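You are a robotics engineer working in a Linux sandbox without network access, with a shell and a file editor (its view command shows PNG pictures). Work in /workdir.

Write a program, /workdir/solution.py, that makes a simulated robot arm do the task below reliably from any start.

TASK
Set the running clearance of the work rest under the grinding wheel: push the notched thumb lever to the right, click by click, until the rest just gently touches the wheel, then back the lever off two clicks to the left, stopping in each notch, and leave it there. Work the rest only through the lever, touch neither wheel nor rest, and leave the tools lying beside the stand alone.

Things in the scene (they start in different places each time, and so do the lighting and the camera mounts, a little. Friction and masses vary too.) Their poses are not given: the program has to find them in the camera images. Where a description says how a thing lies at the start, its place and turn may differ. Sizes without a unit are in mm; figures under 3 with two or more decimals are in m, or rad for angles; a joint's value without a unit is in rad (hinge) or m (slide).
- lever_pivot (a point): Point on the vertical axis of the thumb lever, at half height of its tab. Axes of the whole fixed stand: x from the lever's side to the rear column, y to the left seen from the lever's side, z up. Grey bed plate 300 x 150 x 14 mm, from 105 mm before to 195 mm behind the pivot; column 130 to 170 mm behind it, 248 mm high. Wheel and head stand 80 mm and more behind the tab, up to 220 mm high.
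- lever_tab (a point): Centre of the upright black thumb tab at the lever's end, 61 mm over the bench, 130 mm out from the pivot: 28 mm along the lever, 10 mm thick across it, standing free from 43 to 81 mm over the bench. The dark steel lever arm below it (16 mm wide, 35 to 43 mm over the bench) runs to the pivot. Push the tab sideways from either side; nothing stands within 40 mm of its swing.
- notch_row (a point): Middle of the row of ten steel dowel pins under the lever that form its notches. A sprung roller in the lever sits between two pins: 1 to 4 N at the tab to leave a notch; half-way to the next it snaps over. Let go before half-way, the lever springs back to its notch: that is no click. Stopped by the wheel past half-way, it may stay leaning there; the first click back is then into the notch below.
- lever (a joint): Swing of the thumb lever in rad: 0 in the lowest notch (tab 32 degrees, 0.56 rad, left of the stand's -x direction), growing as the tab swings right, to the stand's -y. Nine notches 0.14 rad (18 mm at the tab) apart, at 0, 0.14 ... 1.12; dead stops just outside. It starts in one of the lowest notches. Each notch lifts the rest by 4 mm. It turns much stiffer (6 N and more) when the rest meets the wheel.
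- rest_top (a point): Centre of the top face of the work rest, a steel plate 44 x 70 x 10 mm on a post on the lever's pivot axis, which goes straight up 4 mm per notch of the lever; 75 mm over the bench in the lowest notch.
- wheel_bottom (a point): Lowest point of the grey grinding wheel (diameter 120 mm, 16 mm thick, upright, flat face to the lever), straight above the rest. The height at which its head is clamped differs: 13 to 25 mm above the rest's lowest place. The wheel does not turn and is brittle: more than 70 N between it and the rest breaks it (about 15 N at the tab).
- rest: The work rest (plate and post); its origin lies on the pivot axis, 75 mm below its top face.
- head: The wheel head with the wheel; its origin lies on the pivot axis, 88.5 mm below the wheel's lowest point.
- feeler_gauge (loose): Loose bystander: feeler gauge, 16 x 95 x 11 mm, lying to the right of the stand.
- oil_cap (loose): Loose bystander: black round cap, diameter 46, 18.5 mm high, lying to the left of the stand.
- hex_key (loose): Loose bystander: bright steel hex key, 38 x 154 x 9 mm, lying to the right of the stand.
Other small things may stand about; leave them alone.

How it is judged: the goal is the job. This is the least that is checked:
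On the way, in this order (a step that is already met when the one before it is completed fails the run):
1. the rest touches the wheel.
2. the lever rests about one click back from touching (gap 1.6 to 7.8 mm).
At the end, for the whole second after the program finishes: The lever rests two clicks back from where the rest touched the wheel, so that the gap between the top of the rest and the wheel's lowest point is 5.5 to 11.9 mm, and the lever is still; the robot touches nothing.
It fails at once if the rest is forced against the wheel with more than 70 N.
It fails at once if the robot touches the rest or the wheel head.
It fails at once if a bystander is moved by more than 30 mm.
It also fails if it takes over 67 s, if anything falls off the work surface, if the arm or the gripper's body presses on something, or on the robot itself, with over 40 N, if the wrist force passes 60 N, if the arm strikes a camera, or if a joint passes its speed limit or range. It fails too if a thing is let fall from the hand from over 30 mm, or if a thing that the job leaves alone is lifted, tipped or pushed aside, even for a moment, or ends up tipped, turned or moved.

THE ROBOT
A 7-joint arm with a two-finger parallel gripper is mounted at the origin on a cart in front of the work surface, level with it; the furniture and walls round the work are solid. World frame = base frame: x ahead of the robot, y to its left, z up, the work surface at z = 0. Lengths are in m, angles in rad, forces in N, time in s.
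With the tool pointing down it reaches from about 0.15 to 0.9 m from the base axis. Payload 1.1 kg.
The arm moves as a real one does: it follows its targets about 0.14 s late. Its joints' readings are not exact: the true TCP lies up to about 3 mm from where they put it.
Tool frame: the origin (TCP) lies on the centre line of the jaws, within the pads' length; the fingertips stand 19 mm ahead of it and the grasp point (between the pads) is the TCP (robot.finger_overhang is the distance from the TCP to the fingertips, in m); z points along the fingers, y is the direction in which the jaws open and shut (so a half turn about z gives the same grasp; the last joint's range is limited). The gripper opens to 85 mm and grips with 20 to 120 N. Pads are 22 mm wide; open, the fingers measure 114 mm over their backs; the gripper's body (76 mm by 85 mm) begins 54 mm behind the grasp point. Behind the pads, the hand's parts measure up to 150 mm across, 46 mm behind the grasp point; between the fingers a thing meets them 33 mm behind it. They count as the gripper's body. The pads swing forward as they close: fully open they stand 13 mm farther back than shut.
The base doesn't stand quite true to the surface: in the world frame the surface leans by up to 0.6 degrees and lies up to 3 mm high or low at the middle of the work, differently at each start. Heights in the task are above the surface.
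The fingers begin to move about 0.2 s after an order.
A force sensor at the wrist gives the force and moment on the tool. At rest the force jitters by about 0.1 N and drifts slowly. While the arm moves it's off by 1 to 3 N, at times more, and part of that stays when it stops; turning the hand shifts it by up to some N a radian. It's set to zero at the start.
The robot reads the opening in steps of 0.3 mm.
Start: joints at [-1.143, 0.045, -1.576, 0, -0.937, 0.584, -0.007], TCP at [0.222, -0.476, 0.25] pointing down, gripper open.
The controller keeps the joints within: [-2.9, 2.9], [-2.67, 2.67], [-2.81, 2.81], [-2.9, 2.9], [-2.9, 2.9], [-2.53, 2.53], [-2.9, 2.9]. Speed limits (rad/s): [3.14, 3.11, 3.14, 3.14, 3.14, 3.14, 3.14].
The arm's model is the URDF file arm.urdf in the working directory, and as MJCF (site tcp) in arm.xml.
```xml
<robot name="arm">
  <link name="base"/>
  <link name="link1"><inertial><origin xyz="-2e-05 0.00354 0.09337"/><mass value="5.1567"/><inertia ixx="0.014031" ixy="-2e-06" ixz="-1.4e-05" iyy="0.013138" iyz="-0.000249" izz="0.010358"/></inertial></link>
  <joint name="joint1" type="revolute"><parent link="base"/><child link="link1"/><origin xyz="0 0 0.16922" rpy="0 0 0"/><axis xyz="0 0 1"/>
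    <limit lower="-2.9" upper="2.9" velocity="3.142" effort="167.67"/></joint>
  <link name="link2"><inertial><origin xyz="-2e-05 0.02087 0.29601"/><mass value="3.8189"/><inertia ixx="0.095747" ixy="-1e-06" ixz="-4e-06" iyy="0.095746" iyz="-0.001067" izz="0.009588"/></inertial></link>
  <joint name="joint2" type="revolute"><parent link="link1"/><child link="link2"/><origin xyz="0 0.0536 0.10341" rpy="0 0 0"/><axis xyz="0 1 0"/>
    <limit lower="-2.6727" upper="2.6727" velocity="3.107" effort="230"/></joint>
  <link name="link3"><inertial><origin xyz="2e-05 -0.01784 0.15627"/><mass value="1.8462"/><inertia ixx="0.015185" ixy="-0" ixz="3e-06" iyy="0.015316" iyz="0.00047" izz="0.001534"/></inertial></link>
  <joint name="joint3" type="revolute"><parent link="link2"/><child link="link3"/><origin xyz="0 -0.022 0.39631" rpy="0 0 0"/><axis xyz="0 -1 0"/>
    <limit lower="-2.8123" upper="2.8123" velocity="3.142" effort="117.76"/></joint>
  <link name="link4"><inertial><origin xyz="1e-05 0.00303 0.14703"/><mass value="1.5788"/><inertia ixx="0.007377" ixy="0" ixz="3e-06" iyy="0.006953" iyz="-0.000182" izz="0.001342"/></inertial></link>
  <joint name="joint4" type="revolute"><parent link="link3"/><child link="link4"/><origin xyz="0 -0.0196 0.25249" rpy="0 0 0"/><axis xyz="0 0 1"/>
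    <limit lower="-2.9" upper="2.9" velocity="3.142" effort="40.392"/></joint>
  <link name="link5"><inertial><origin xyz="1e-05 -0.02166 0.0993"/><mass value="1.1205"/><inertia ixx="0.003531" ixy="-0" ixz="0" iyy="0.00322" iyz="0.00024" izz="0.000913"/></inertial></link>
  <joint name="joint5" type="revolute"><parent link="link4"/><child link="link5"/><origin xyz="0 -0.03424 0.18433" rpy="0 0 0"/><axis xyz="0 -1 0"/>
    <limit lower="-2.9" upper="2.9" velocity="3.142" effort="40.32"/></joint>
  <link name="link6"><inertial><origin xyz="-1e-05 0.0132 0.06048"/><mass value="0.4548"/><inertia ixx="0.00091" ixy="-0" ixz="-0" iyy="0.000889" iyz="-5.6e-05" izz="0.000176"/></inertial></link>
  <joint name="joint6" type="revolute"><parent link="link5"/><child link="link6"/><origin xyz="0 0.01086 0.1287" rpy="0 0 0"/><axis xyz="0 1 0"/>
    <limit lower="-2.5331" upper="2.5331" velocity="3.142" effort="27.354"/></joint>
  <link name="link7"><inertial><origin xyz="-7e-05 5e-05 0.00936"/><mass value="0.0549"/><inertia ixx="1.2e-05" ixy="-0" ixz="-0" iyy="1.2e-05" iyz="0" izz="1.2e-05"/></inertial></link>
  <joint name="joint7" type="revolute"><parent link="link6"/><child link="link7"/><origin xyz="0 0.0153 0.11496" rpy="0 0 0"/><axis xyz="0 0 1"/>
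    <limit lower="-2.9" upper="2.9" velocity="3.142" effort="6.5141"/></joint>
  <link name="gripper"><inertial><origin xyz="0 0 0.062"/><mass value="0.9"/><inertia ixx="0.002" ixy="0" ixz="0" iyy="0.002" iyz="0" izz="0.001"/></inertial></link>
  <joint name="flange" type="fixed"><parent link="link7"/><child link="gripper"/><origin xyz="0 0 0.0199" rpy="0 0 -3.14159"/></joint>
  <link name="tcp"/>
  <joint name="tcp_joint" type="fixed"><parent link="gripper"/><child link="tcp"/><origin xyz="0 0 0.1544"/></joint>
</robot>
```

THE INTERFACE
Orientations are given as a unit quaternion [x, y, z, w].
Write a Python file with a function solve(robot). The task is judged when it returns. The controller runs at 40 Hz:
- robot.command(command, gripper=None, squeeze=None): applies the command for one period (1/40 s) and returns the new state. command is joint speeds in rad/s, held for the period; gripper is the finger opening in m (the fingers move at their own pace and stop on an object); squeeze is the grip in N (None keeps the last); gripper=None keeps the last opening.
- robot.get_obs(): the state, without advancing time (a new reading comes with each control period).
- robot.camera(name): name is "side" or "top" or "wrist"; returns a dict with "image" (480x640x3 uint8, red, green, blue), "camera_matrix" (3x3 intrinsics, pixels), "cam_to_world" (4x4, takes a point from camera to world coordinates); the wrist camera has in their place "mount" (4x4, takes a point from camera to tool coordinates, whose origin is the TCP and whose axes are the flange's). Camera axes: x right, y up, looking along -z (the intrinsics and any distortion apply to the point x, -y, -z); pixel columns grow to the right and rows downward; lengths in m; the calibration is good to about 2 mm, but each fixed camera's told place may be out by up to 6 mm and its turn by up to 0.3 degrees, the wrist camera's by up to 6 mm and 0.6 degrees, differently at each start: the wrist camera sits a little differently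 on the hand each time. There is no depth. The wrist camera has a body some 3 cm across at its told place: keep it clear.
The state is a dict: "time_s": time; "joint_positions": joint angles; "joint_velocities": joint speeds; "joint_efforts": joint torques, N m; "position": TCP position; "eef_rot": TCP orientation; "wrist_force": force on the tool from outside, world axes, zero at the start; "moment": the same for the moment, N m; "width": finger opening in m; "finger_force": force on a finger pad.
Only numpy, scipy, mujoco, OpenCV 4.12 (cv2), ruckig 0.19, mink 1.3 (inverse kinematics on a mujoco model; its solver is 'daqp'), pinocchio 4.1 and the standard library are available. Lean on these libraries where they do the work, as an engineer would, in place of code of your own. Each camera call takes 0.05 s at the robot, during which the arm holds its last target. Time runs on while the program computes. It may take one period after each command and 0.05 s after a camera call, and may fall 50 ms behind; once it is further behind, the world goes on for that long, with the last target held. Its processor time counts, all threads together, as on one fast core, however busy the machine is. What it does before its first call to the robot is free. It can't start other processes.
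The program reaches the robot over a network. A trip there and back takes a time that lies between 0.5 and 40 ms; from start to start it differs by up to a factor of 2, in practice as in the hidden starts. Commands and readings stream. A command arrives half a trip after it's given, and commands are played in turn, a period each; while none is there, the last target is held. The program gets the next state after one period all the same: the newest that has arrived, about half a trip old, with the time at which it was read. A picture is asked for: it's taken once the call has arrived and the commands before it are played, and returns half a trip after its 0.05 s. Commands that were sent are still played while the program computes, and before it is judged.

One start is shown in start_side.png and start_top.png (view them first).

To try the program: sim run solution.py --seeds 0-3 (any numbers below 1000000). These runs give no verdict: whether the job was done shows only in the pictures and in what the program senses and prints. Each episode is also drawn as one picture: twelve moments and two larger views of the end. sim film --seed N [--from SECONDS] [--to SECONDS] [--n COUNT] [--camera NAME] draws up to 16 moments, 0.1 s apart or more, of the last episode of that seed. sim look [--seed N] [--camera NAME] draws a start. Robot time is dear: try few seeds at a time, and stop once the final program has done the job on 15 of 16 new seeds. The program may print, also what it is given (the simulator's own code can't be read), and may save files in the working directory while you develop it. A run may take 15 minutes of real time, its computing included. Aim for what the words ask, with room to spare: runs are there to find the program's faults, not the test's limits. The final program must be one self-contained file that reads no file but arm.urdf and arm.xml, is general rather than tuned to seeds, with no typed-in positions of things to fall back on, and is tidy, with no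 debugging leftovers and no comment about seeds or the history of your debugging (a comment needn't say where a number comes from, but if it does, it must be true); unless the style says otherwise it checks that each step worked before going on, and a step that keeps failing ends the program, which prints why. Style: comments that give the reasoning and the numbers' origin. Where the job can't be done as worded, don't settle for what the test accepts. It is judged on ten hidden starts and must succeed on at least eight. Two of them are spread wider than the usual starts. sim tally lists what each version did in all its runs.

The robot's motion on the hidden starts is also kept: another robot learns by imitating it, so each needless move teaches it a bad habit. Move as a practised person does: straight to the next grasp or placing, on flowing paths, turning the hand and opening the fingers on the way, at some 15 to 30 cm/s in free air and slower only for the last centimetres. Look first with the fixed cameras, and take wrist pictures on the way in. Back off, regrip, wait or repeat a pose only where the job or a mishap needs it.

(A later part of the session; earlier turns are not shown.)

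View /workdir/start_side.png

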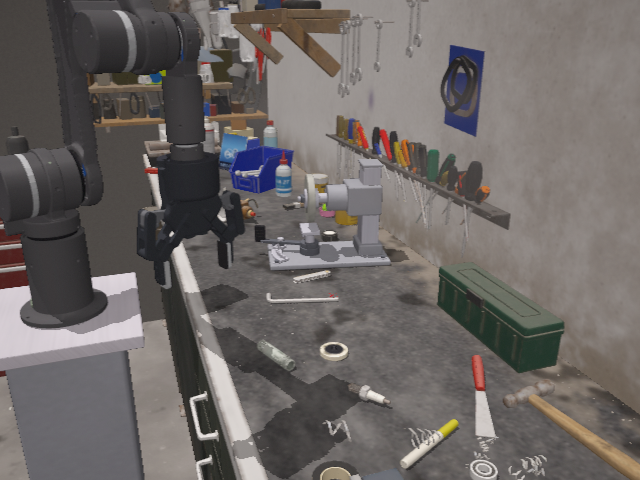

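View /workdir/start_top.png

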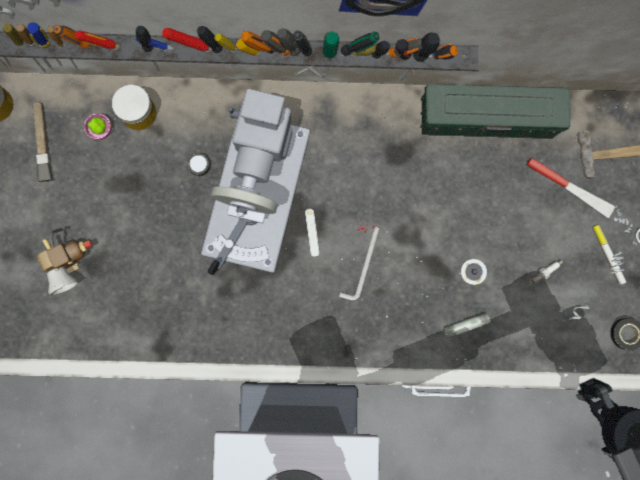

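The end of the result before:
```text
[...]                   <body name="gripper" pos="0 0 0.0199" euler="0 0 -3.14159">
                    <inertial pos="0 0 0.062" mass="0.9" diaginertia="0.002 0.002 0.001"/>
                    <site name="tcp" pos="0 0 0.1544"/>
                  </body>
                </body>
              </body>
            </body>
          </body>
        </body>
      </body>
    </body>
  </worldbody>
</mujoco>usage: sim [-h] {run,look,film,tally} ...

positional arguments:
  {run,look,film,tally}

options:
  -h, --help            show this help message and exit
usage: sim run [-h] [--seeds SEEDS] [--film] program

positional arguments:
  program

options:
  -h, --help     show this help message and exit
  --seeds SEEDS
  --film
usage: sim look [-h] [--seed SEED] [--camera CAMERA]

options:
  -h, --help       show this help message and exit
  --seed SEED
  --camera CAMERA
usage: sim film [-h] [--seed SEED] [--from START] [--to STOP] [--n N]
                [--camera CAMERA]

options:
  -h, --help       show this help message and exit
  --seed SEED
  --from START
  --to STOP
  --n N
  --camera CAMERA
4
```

```bash
cd /workdir; mkdir -p data; cat > cap.py <<'E'
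import numpy as np, pickle, time, os
def solve(robot):
    d={n:robot.camera(n) for n in ("top","side","wrist")}
    d['obs']=robot.get_obs()
    k=abs(hash(d['top']['cam_to_world'].tobytes() if hasattr(d['top']['cam_to_world'],'tobytes') else str(d['top']['cam_to_world'])))%100000
    pickle.dump(d,open(f'/workdir/data/c{k}.pkl','wb'))
    np.set_printoptions(precision=4,suppress=True)
    print(k)
    for n in ("top","side","wrist"):
        print(n,{a:b for a,b in d[n].items() if a!='image'})
    print(d['obs'])
E
time sim run cap.py --seeds 0-1; sim look --seed 2 --camera top; sim tally; ls pics data
```

```text
seed 0: ran (1.57 s)
  peaks (forces smoothed over 0.04 s; joint_speed as a share of its limit): {'wrist_N': 0.02, 'joint_speed': 0.0}
  printed:
    78205
    top {'camera_matrix': array([[697.4059,   0.    , 312.9587],
           [  0.    , 697.4059, 233.3386],
           [  0.    ,   0.    ,   1.    ]]), 'cam_to_world': array([[ 0.0027,  0.9929, -0.1187,  0.398 ],
           [-1.    ,  0.0022, -0.0039,  0.0086],
           [-0.0036,  0.1187,  0.9929,  1.3934],
           [ 0.    ,  0.    ,  0.    ,  1.    ]])}
    side {'camera_matrix': array([[567.0725,   0.    , 308.1323],
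           [  0.    , 567.0725, 239.5613],
           [  0.    ,   0.    ,   1.    ]]), 'cam_to_world': array([[ 0.9403,  0.1379, -0.311 ,  0.1296],
           [-0.3394,  0.3153, -0.8863, -1.1737],
           [-0.0242,  0.9389,  0.3433,  0.5394],
           [ 0.    ,  0.    ,  0.    ,  1.    ]])}
    wrist {'camera_matrix': array([[415.8262,   0.    , 314.6448],
           [  0.    , 415.8262, 236.3945],
           [  0.    ,   0.    ,   1.    ]]), 'mount': array([[ 0.0002,  0.9531,  0.3026,  0.079 ],
           [ 1.    , -0.0005,  0.0011,  0.0144],
           [ 0.0012,  0.3026, -0.9531, -0.1235],
           [ 0.    ,  0.    ,  0.    ,  1.    ]])}
    {'time_s': 0.25, 'joint_positions': array([-1.1425,  0.0452, -1.5765,  0.0001, -0.9369,  0.5844, -0.0075]), 'joint_velocities': array([ 0.001 , -0.0002,  0.0008,  0.001 , -0.0013, -0.002 , -0.0003]), 'joint_efforts': array([ -0.1198, -22.7817,  21.3864,  -0.7523,   1.5995,  -0.0467,
            -0.0212]), 'position': array([ 0.2215, -0.4755,  0.2496]), 'eef_rot': array([ 0.8432, -0.5375, -0.0006, -0.0004]), 'wrist_force': array([-0.0626, -0.115 ,  0.0104]), 'moment': array([ 0.0046, -0.0002,  0.0026]), 'finger_force': 0.0, 'width': 0.08554199999999999}
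seed 1: ran (1.57 s)
  peaks (forces smoothed over 0.04 s; joint_speed as a share of its limit): {'wrist_N': 0.02, 'joint_speed': 0.0}
  printed:
    73211
    top {'camera_matrix': array([[697.4059,   0.    , 312.9587],
           [  0.    , 697.4059, 233.3386],
           [  0.    ,   0.    ,   1.    ]]), 'cam_to_world': array([[-0.0192,  0.9961, -0.0861,  0.4091],
           [-0.9998, -0.0186,  0.0072,  0.0064],
           [ 0.0055,  0.0863,  0.9963,  1.3872],
           [ 0.    ,  0.    ,  0.    ,  1.    ]])}
    side {'camera_matrix': array([[567.0725,   0.    , 308.1323],
           [  0.    , 567.0725, 239.5613],
           [  0.    ,   0.    ,   1.    ]]), 'cam_to_world': array([[ 0.9448,  0.1409, -0.2957,  0.1518],
           [-0.327 ,  0.3565, -0.8752, -1.1654],
           [-0.0179,  0.9236,  0.3829,  0.5702],
           [ 0.    ,  0.    ,  0.    ,  1.    ]])}
    wrist {'camera_matrix': array([[415.8262,   0.    , 314.6448],
           [  0.    , 415.8262, 236.3945],
           [  0.    ,   0.    ,   1.    ]]), 'mount': array([[ 0.0002,  0.9531,  0.3026,  0.079 ],
           [ 1.    , -0.0005,  0.0011,  0.0144],
           [ 0.0012,  0.3026, -0.9531, -0.1235],
           [ 0.    ,  0.    ,  0.    ,  1.    ]])}
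    {'time_s': 0.25, 'joint_positions': array([-1.1425,  0.0452, -1.5765,  0.0001, -0.9369,  0.5844, -0.0075]), 'joint_velocities': array([ 0.0014,  0.001 , -0.0007, -0.0002, -0.0002, -0.001 , -0.0002]), 'joint_efforts': array([  0.151 , -22.891 ,  21.4026,  -0.6633,   1.5614,  -0.0229,
            -0.0059]), 'position': array([ 0.2215, -0.4756,  0.2496]), 'eef_rot': array([ 0.8432, -0.5375, -0.0006, -0.0004]), 'wrist_force': array([-0.0306,  0.0114, -0.1921]), 'moment': array([ 0.005 , -0.0009, -0.0063]), 'finger_force': 0.0, 'width': 0.08554199999999999}
2 run
picture: /workdir/pics/look_1.png
version 1, cap.py: 2 runs, on seeds 0-1; peak wrist force 0 N, highest fall 0 mm, largest shift of a thing to be left alone 0 mm
The program as it stands hasn't run.
data:
c73211.pkl
c78205.pkl

pics:
look_1.png

real	0m9.537s
user	0m0.041s
sys	0m0.004s
```

```bash
cd /workdir; mv data/c78205.pkl data/s0.pkl; mv data/c73211.pkl data/s1.pkl; sed -i '/for n in ("top","side","wrist"):$/,$d' cap.py; for s in 2 3 4 5 6 7; do sim run cap.py --seeds $s >/dev/null; mv data/c*.pkl data/s$s.pkl; done
cat > mont.py <<'E'
import pickle,cv2,numpy as np
for cam,(a,b,c,d) in (('top',(40,340,170,470)),('side',(110,350,200,440))):
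    ims=[cv2.resize(pickle.load(open(f'data/s{i}.pkl','rb'))[cam]['image'][a:b,c:d,::-1],(480,480),interpolation=cv2.INTER_CUBIC) for i in range(8)]
    cv2.imwrite(f'pics/m_{cam}.png',np.vstack([np.hstack(ims[:4]),np.hstack(ims[4:])]))
E
python3 mont.py; ls data pics
```

View /workdir/pics/m_top.png

View /workdir/pics/m_side.png

```text
data:
s0.pkl
s1.pkl
s2.pkl
s3.pkl
s4.pkl
s5.pkl
s6.pkl
s7.pkl

pics:
look_1.png
m_side.png
m_top.png
```

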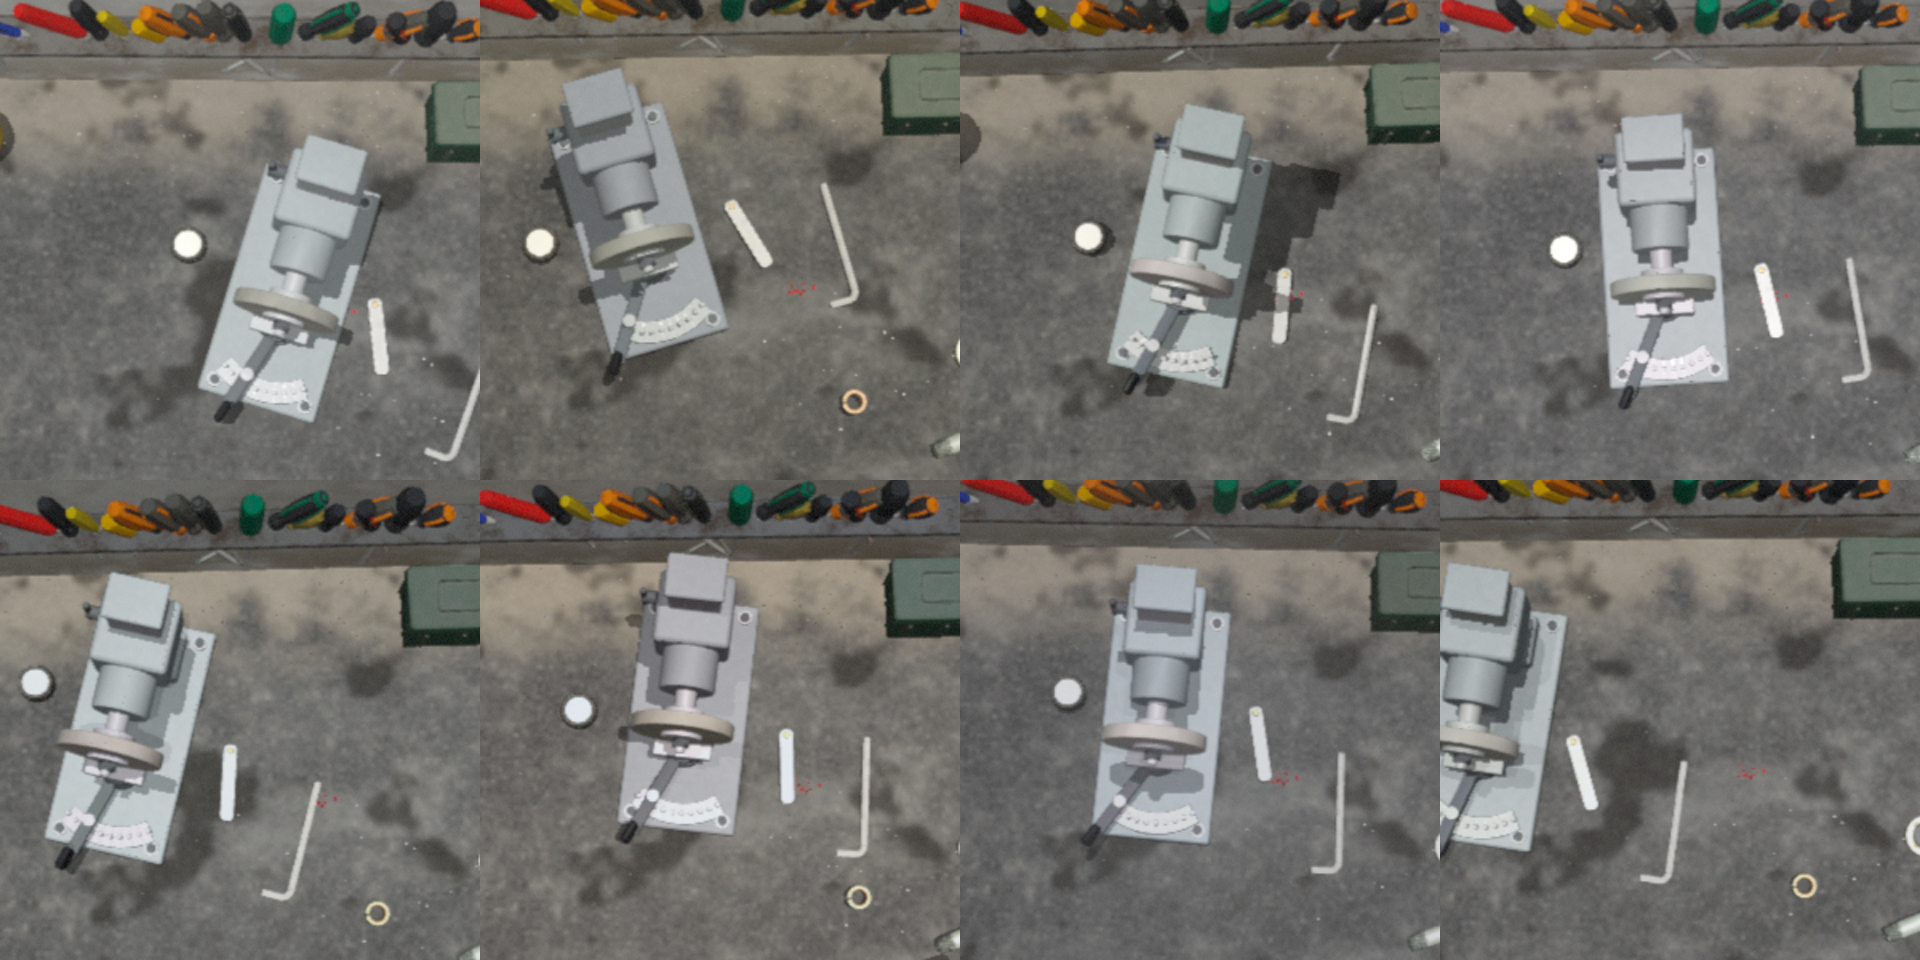

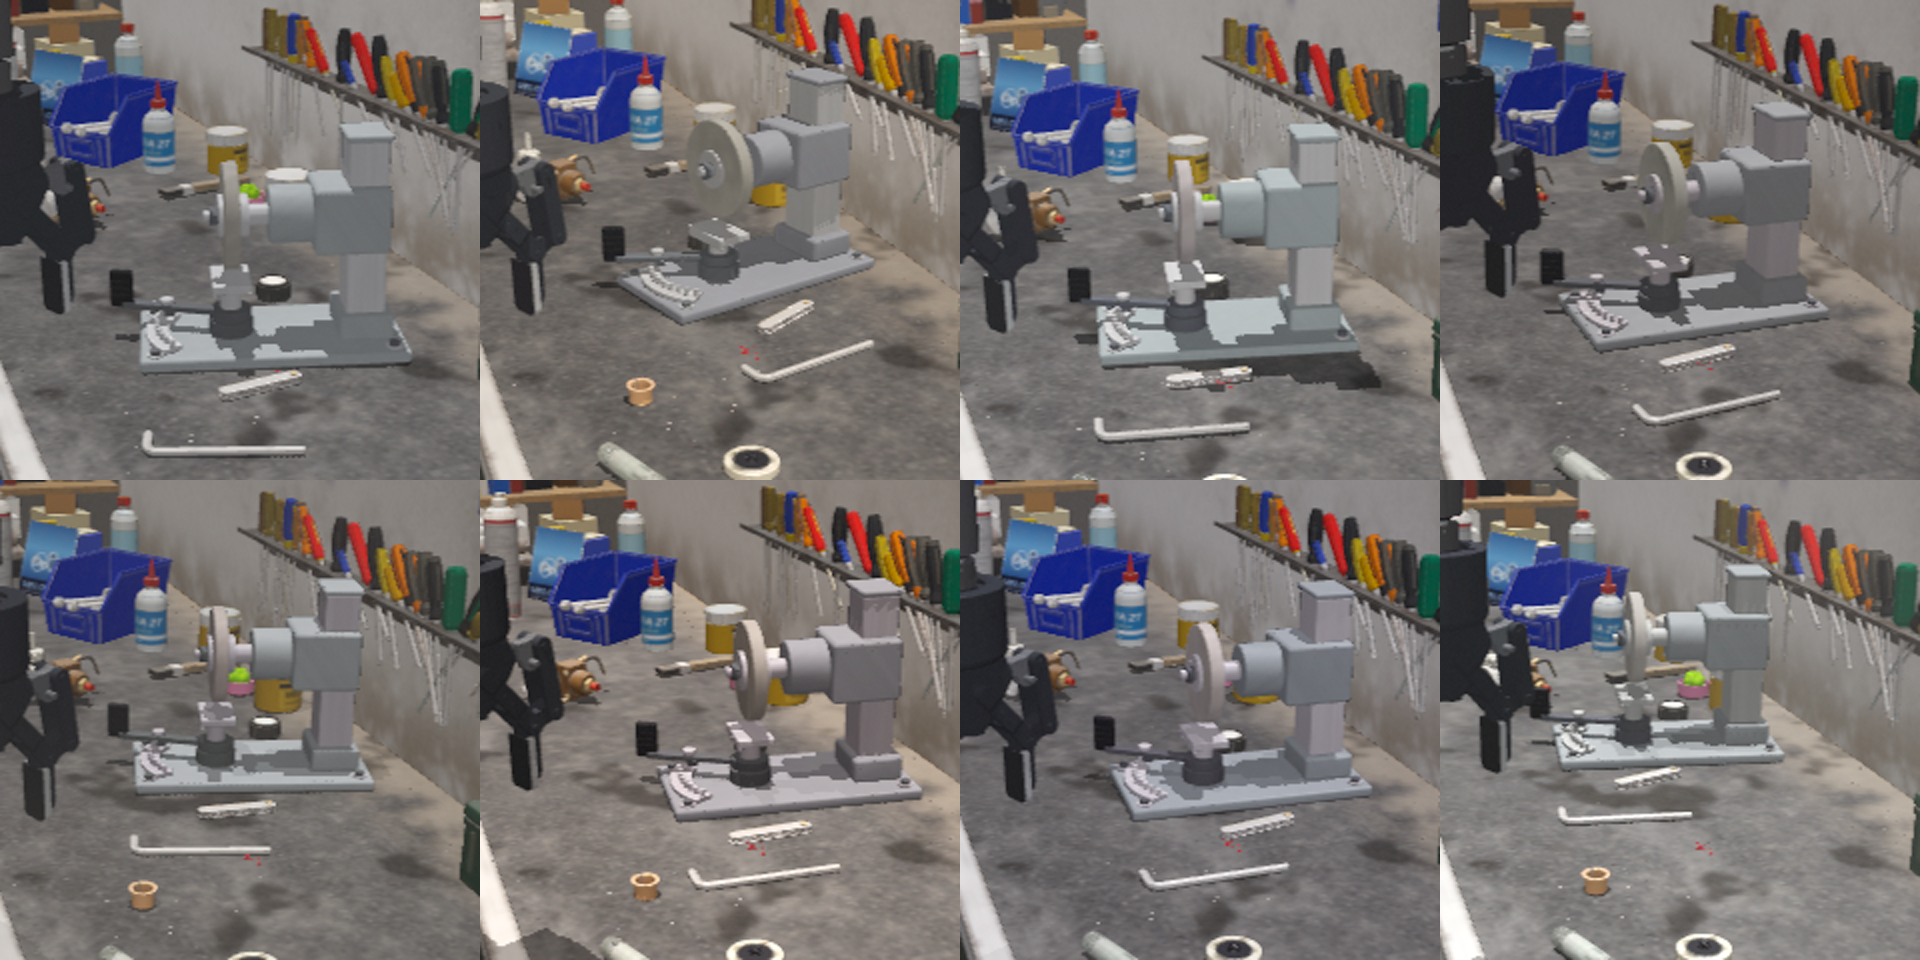

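```bash
cd /workdir; cat > rect.py <<'E'
import pickle,cv2,numpy as np
def proj(K,T,P):
    c=(P-T[:3,3])@T[:3,:3]
    return np.stack([K[0,2]+K[0,0]*c[...,0]/-c[...,2],K[1,2]+K[1,1]*c[...,1]/c[...,2]],-1)
if __name__=='__main__':
  ims=[]
  for s in (3,1):
    c=pickle.load(open(f'data/s{s}.pkl','rb'))['top']
    X,Y=np.meshgrid(0.85-np.arange(1000)*.0005,0.2-np.arange(800)*.0005,indexing='ij')
    uv=proj(c['camera_matrix'],c['cam_to_world'],np.stack([X,Y,X*0+.014],-1)).astype('f4')
    ims.append(cv2.remap(c['image'][...,::-1],uv,None,cv2.INTER_CUBIC))
  cv2.imwrite('pics/r.png',np.hstack(ims))
  cv2.imwrite('pics/w.png',pickle.load(open(f'data/s3.pkl','rb'))['wrist']['image'][...,::-1])
E
python3 rect.py
```

View /workdir/pics/r.png

View /workdir/pics/w.png

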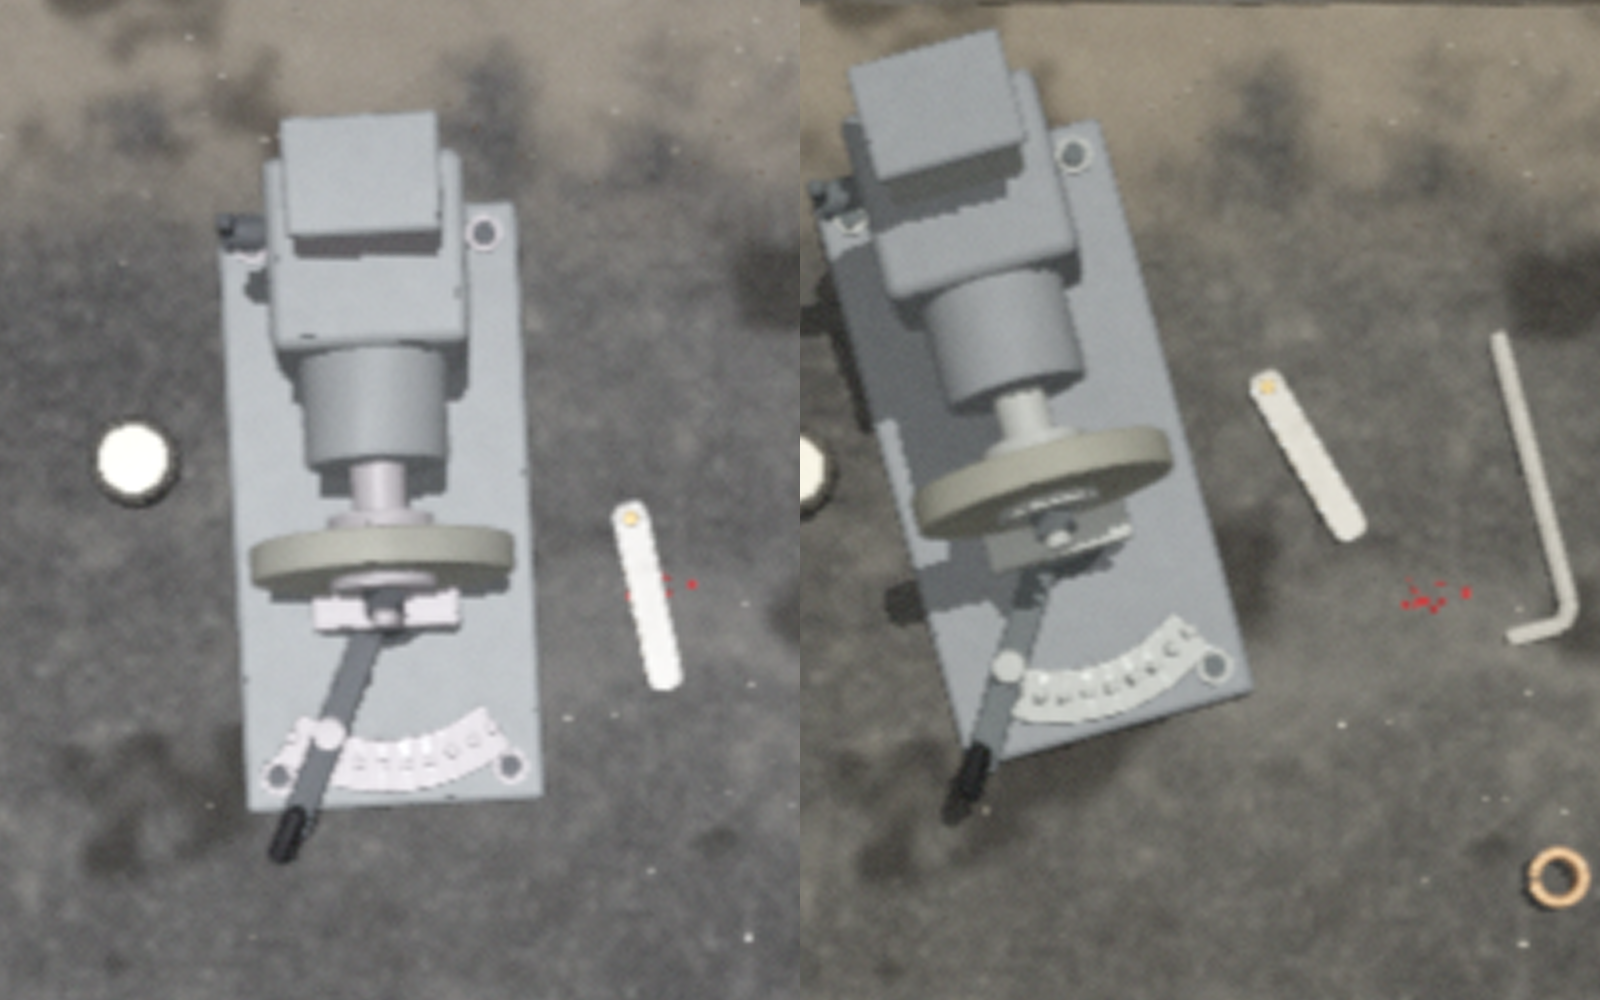

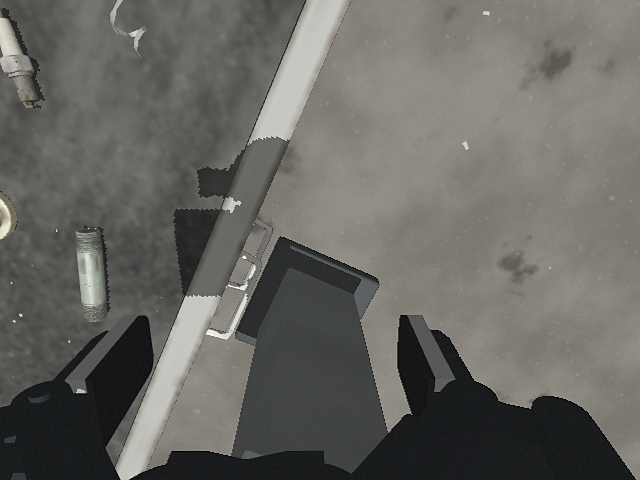

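```bash
cd /workdir; cat > probe.py <<'E'
import numpy as np, pickle, mujoco, mink
from scipy.spatial.transform import Rotation as Rot, Slerp
DT=.025
def solve(robot):
    m=mujoco.MjModel.from_xml_path('arm.xml'); cfg=mink.Configuration(m)
    task=mink.FrameTask('tcp','site',1.0,0.3); post=mink.PostureTask(m,1e-3)
    o=robot.get_obs(); cfg.update(o['joint_positions']); post.set_target(cfg.q)
    log=[];pics=[]; S={'o':o,'tag':''}
    def step(p,R,g=None,a=np.nan):
        q=cfg.q.copy(); post.set_target(q)
        task.set_target(mink.SE3.from_rotation_and_translation(mink.SO3.from_matrix(R),p))
        for _ in range(2): cfg.integrate_inplace(mink.solve_ik(cfg,[task,post],DT,'daqp',1e-8),DT)
        S['o']=robot.command((cfg.q-q)/DT,g); log.append(dict(S['o'],ref=p,a=a,qref=cfg.q.copy())); return S['o']
    def pic(): pics.append((robot.camera('wrist'),robot.get_obs(),robot.camera('side')))
    piv=np.array([.553,.007,0]); yaw=.045
    def pose(a,back=0):
        Z=Rot.from_euler('z',yaw-.56+a)
        R=(Z*Rot.from_euler('y',-.35)*Rot.from_euler('x',np.pi)).as_matrix()
        return piv+Z.apply([-.134,0,.075])-back*R[:,2],R
    mj=lambda n:[(lambda s:s**3*(10-15*s+6*s*s))((i+1)/n) for i in range(n)]
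    T=cfg.get_transform_frame_to_world('tcp','site'); p0=T.translation().copy()
    a=.14;p1,R1=pose(a,.07); sl=Slerp([0,1],Rot.from_matrix([T.rotation().as_matrix(),R1]))
    for s in mj(120): step(p0+s*(p1-p0),sl(min(s,1)).as_matrix(),.04)
    for _ in range(12): step(p1,R1)
    pic()
    for s in mj(40): step(*pose(a,.07*(1-s)),a=a)
    for _ in range(20): step(*pose(a),.03,a=a)
    pic()
    f0=S['o']['wrist_force']
    while a<1.1:
        a+=.008/.13*DT; o=step(*pose(a),a=a)
        if abs((o['wrist_force']-f0)@pose(a)[1][:,1])>7.5: break
    for _ in range(20): step(*pose(a),a=a)
    pic()
    for d,n in ((-.08,20),(-.14,24),(-.14,24),(-.14,24),(.14,24),(.14,24)):
        for s in mj(n): step(*pose(a+s*d),a=a+s*d)
        a+=d
        for _ in range(14): step(*pose(a),a=a)
        pic()
    pickle.dump((log,pics),open('/workdir/data/probe.pkl','wb'))
E
sim run probe.py --seeds 3; python3 -c "import matplotlib; print('ok')"; ls pics
```

```text
seed 3: ran (24.27 s)
  peaks (forces smoothed over 0.04 s; joint_speed as a share of its limit): {'wrist_N': 12.59, 'joint_speed': 0.39}
seed 3 drawn, picture: /workdir/pics/film_9_3.png
1 run
film_9_3.png
look_1.png
m_side.png
m_top.png
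r.png
w.png
Traceback (most recent call last):
  File "<string>", line 1, in <module>
    import matplotlib; print('ok')
    ^^^^^^^^^^^^^^^^^
ModuleNotFoundError: No module named 'matplotlib'
```

```bash
cd /workdir; cat > plot.py <<'E'
import pickle,cv2,numpy as np,sys
from scipy.spatial.transform import Rotation as Rot
def panel(t,ys,name,W=1800,H=260):
    im=np.full((H,W,3),255,'u1'); ys=[np.asarray(y,float) for y in ys]
    lo=min(np.nanmin(y) for y in ys);hi=max(np.nanmax(y) for y in ys)+1e-9
    X=lambda v:(50+(v-t.min())/(t.max()-t.min())*(W-60));Y=lambda v:(H-15-(v-lo)/(hi-lo)*(H-30))
    def ticks(a,b,n):
        s=10**np.floor(np.log10((b-a)/n)); s*=min(k for k in(1,2,5,10) if (b-a)/(s*k)<=n); return np.arange(np.ceil(a/s),np.floor(b/s)+1)*s
    for v in ticks(lo,hi,10): cv2.line(im,(50,int(Y(v))),(W,int(Y(v))),(220,)*3);cv2.putText(im,'%.4g'%v,(0,int(Y(v))+4),0,.4,(0,0,0))
    for v in ticks(t.min(),t.max(),30): cv2.line(im,(int(X(v)),0),(int(X(v)),H),(220,)*3);cv2.putText(im,'%.4g'%v,(int(X(v)),H-2),0,.4,(0,0,0))
    for y,c in zip(ys,[(0,0,220),(0,150,0),(220,0,0),(0,0,0)]):
        k=np.isfinite(y);cv2.polylines(im,[np.stack([X(t[k]),Y(y[k])],1).astype('i4')],False,c,1,cv2.LINE_AA)
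    cv2.putText(im,name,(60,14),0,.5,(0,0,0));return im
if __name__=='__main__':
    log,pics=pickle.load(open('data/probe.pkl','rb'))
    g=lambda k:np.array([l[k] for l in log]);t=g('time_s');R=Rot.from_quat(g('eef_rot'))
    F=R.inv().apply(g('wrist_force'));M=R.inv().apply(g('moment'))
    cv2.imwrite('pics/p.png',np.vstack([panel(t,F.T,'F tool',H=360),panel(t,M.T,'M'),panel(t,[g('finger_force')],'finger'),panel(t[190:],[g('width')[190:]*1e3],'w',H=120),panel(t,[g('a')],'a',H=160),panel(t,np.clip(R.inv().apply(g('position')-g('ref')).T*1e3,-3,3),'err',H=200)]))
    ims=[p[0]['image'][...,::-1] for p in pics]
    cv2.imwrite('pics/w.png',np.vstack([np.hstack(ims[:3]),np.hstack(ims[3:6])]))
E
python3 plot.py
```

View /workdir/pics/p.png

View /workdir/pics/w.png

View /workdir/pics/film_9_3.png

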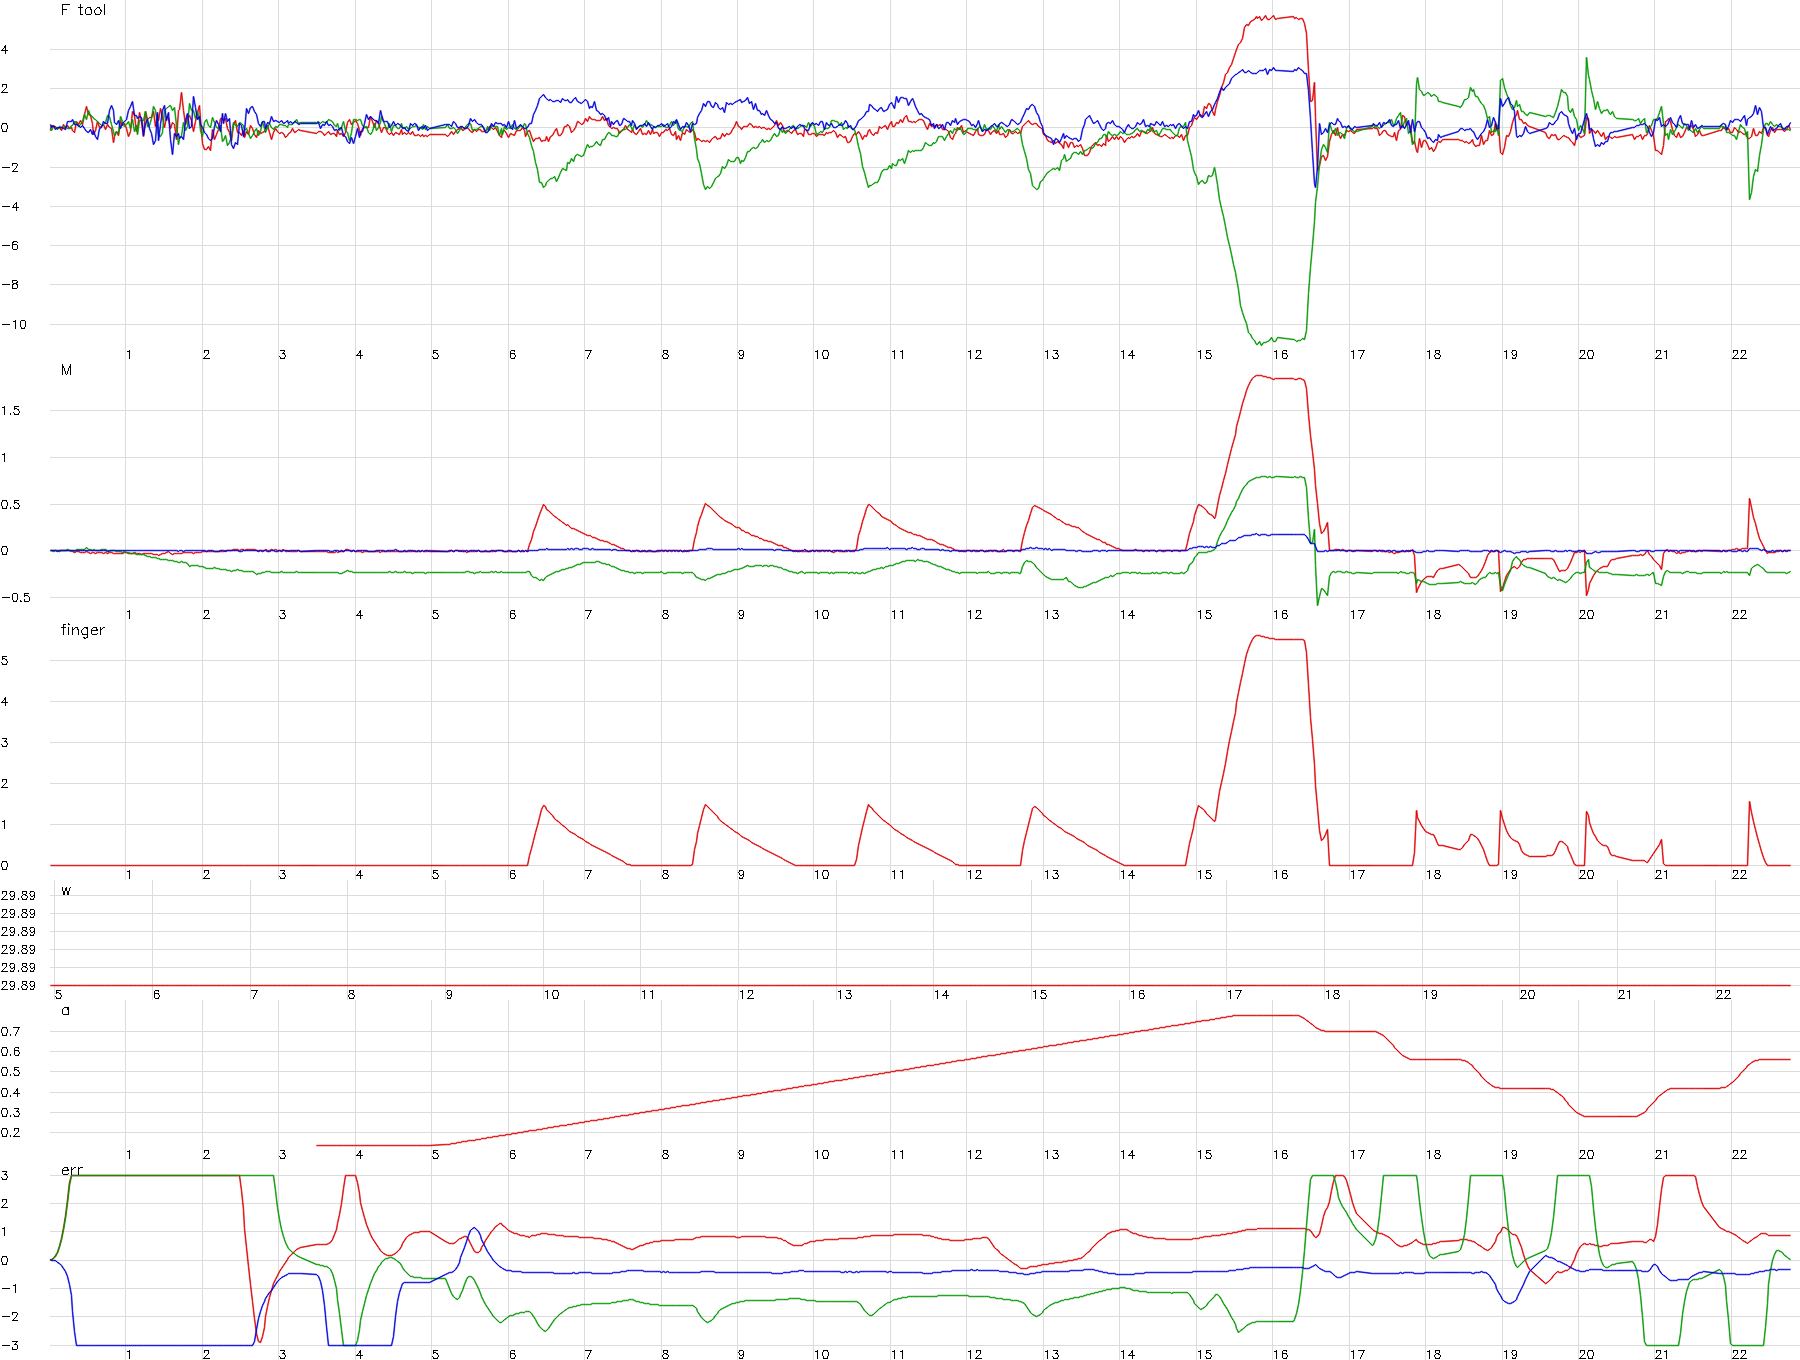

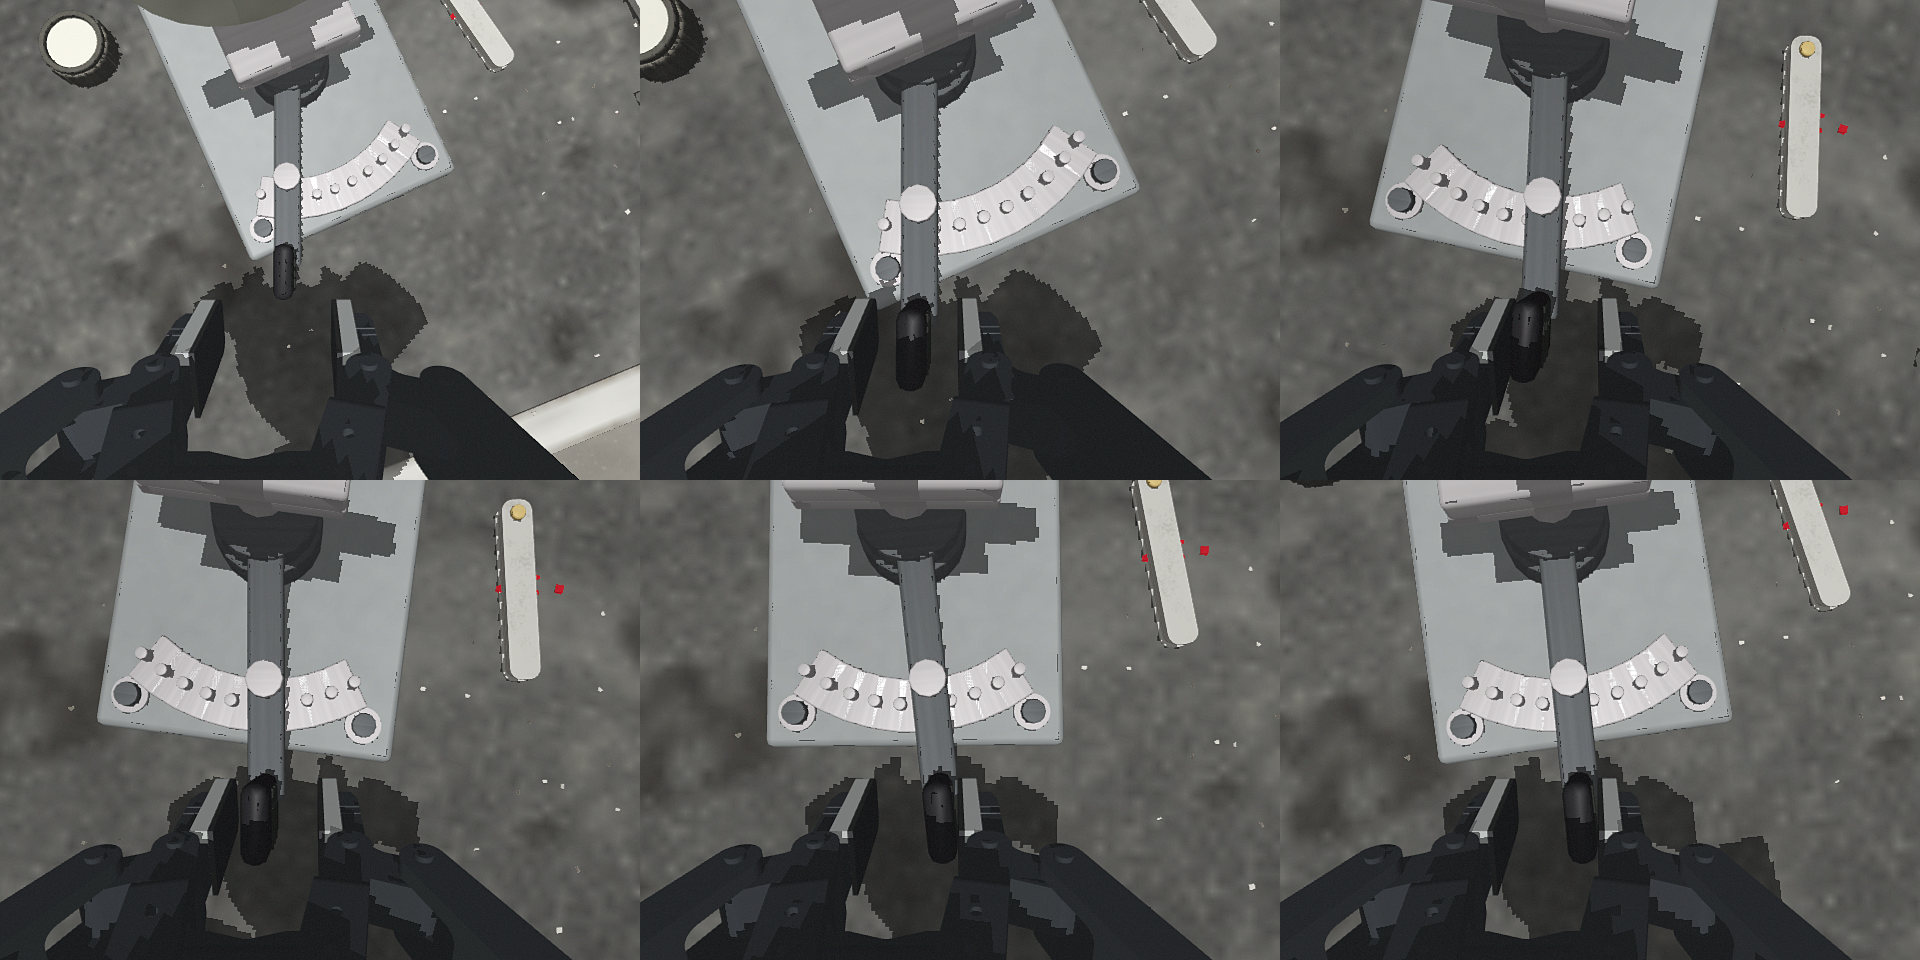

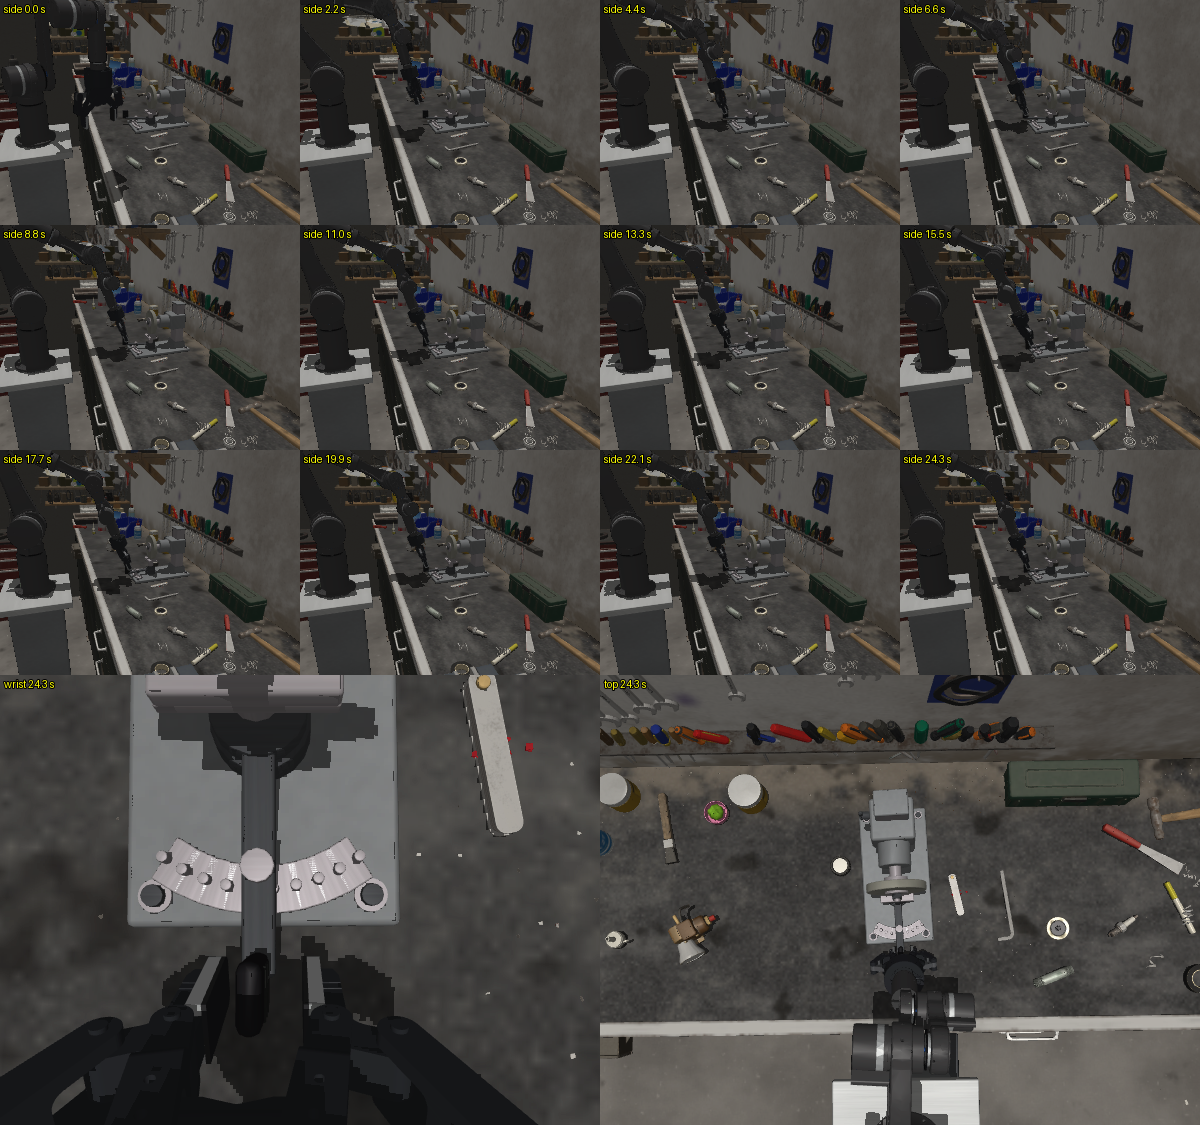

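```bash
cd /workdir; cat > r2.py <<'E'
from rect import *
from scipy.spatial.transform import Rotation as Rot
log,pics=pickle.load(open('data/probe.pkl','rb'))
c,o,_=pics[-1]
T=np.eye(4);T[:3,:3]=Rot.from_quat(o['eef_rot']).as_matrix();T[:3,3]=o['position'];T=T@c['mount']
print(Rot.from_euler('z',-.045).apply(T[:3,3]-[.553,.007,0]),o['joint_positions'])
X,Y=np.meshgrid(0.02-np.arange(900)*.0002,0.1-np.arange(1000)*.0002,indexing='ij')
P=np.stack([X,Y,X*0+.014],-1)@Rot.from_euler('z',.045).as_matrix().T+[.553,.007,0]
im=cv2.remap(c['image'][...,::-1],proj(c['camera_matrix'],T,P).astype('f4'),None,cv2.INTER_CUBIC)
s=pickle.load(open('data/s0.pkl','rb'))['side']['image'][210:310,240:340,::-1]
cv2.imwrite('pics/r.png',np.hstack([im,cv2.resize(s,(900,900),interpolation=cv2.INTER_CUBIC)]))
for l in log[595:640]: print(round(l['time_s'],3),round(l['a']*130,2),round(l['finger_force']*2,2))
E
python3 r2.py
```

View /workdir/pics/r.png

```text
[-0.10178179 -0.01425911  0.21883594] [-0.03318938 -0.32039233 -2.32085725  0.03758711 -0.76017527  0.02998186
 -0.10040985]
15.258 99.0 2.21
15.283 99.2 2.96
15.308 99.4 3.58
15.333 99.6 4.02
15.358 99.8 4.45
15.383 100.0 4.97
15.408 100.2 5.54
15.433 100.4 6.06
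15.458 100.6 6.53
15.483 100.8 6.99
15.508 101.0 7.45
15.533 101.2 7.93
15.558 101.4 8.41
15.583 101.4 8.89
15.608 101.4 9.36
15.633 101.4 9.84
15.658 101.4 10.25
15.683 101.4 10.57
15.708 101.4 10.82
15.733 101.4 11.01
15.758 101.4 11.13
15.783 101.4 11.2
15.808 101.4 11.23
15.833 101.4 11.21
15.858 101.4 11.17
15.883 101.4 11.15
15.908 101.4 11.12
15.933 101.4 11.09
15.958 101.4 11.06
15.983 101.4 11.05
16.008 101.4 11.03
16.033 101.4 11.02
16.058 101.4 11.02
16.267 101.39 11.0
16.292 101.31 11.0
16.317 101.12 11.0
16.342 100.8 11.0
16.367 100.32 11.0
16.392 99.7 10.99
16.417 98.95 10.94
16.442 98.1 10.4
16.467 97.17 8.8
16.492 96.2 7.18
16.517 95.23 6.12
16.542 94.3 4.91
```

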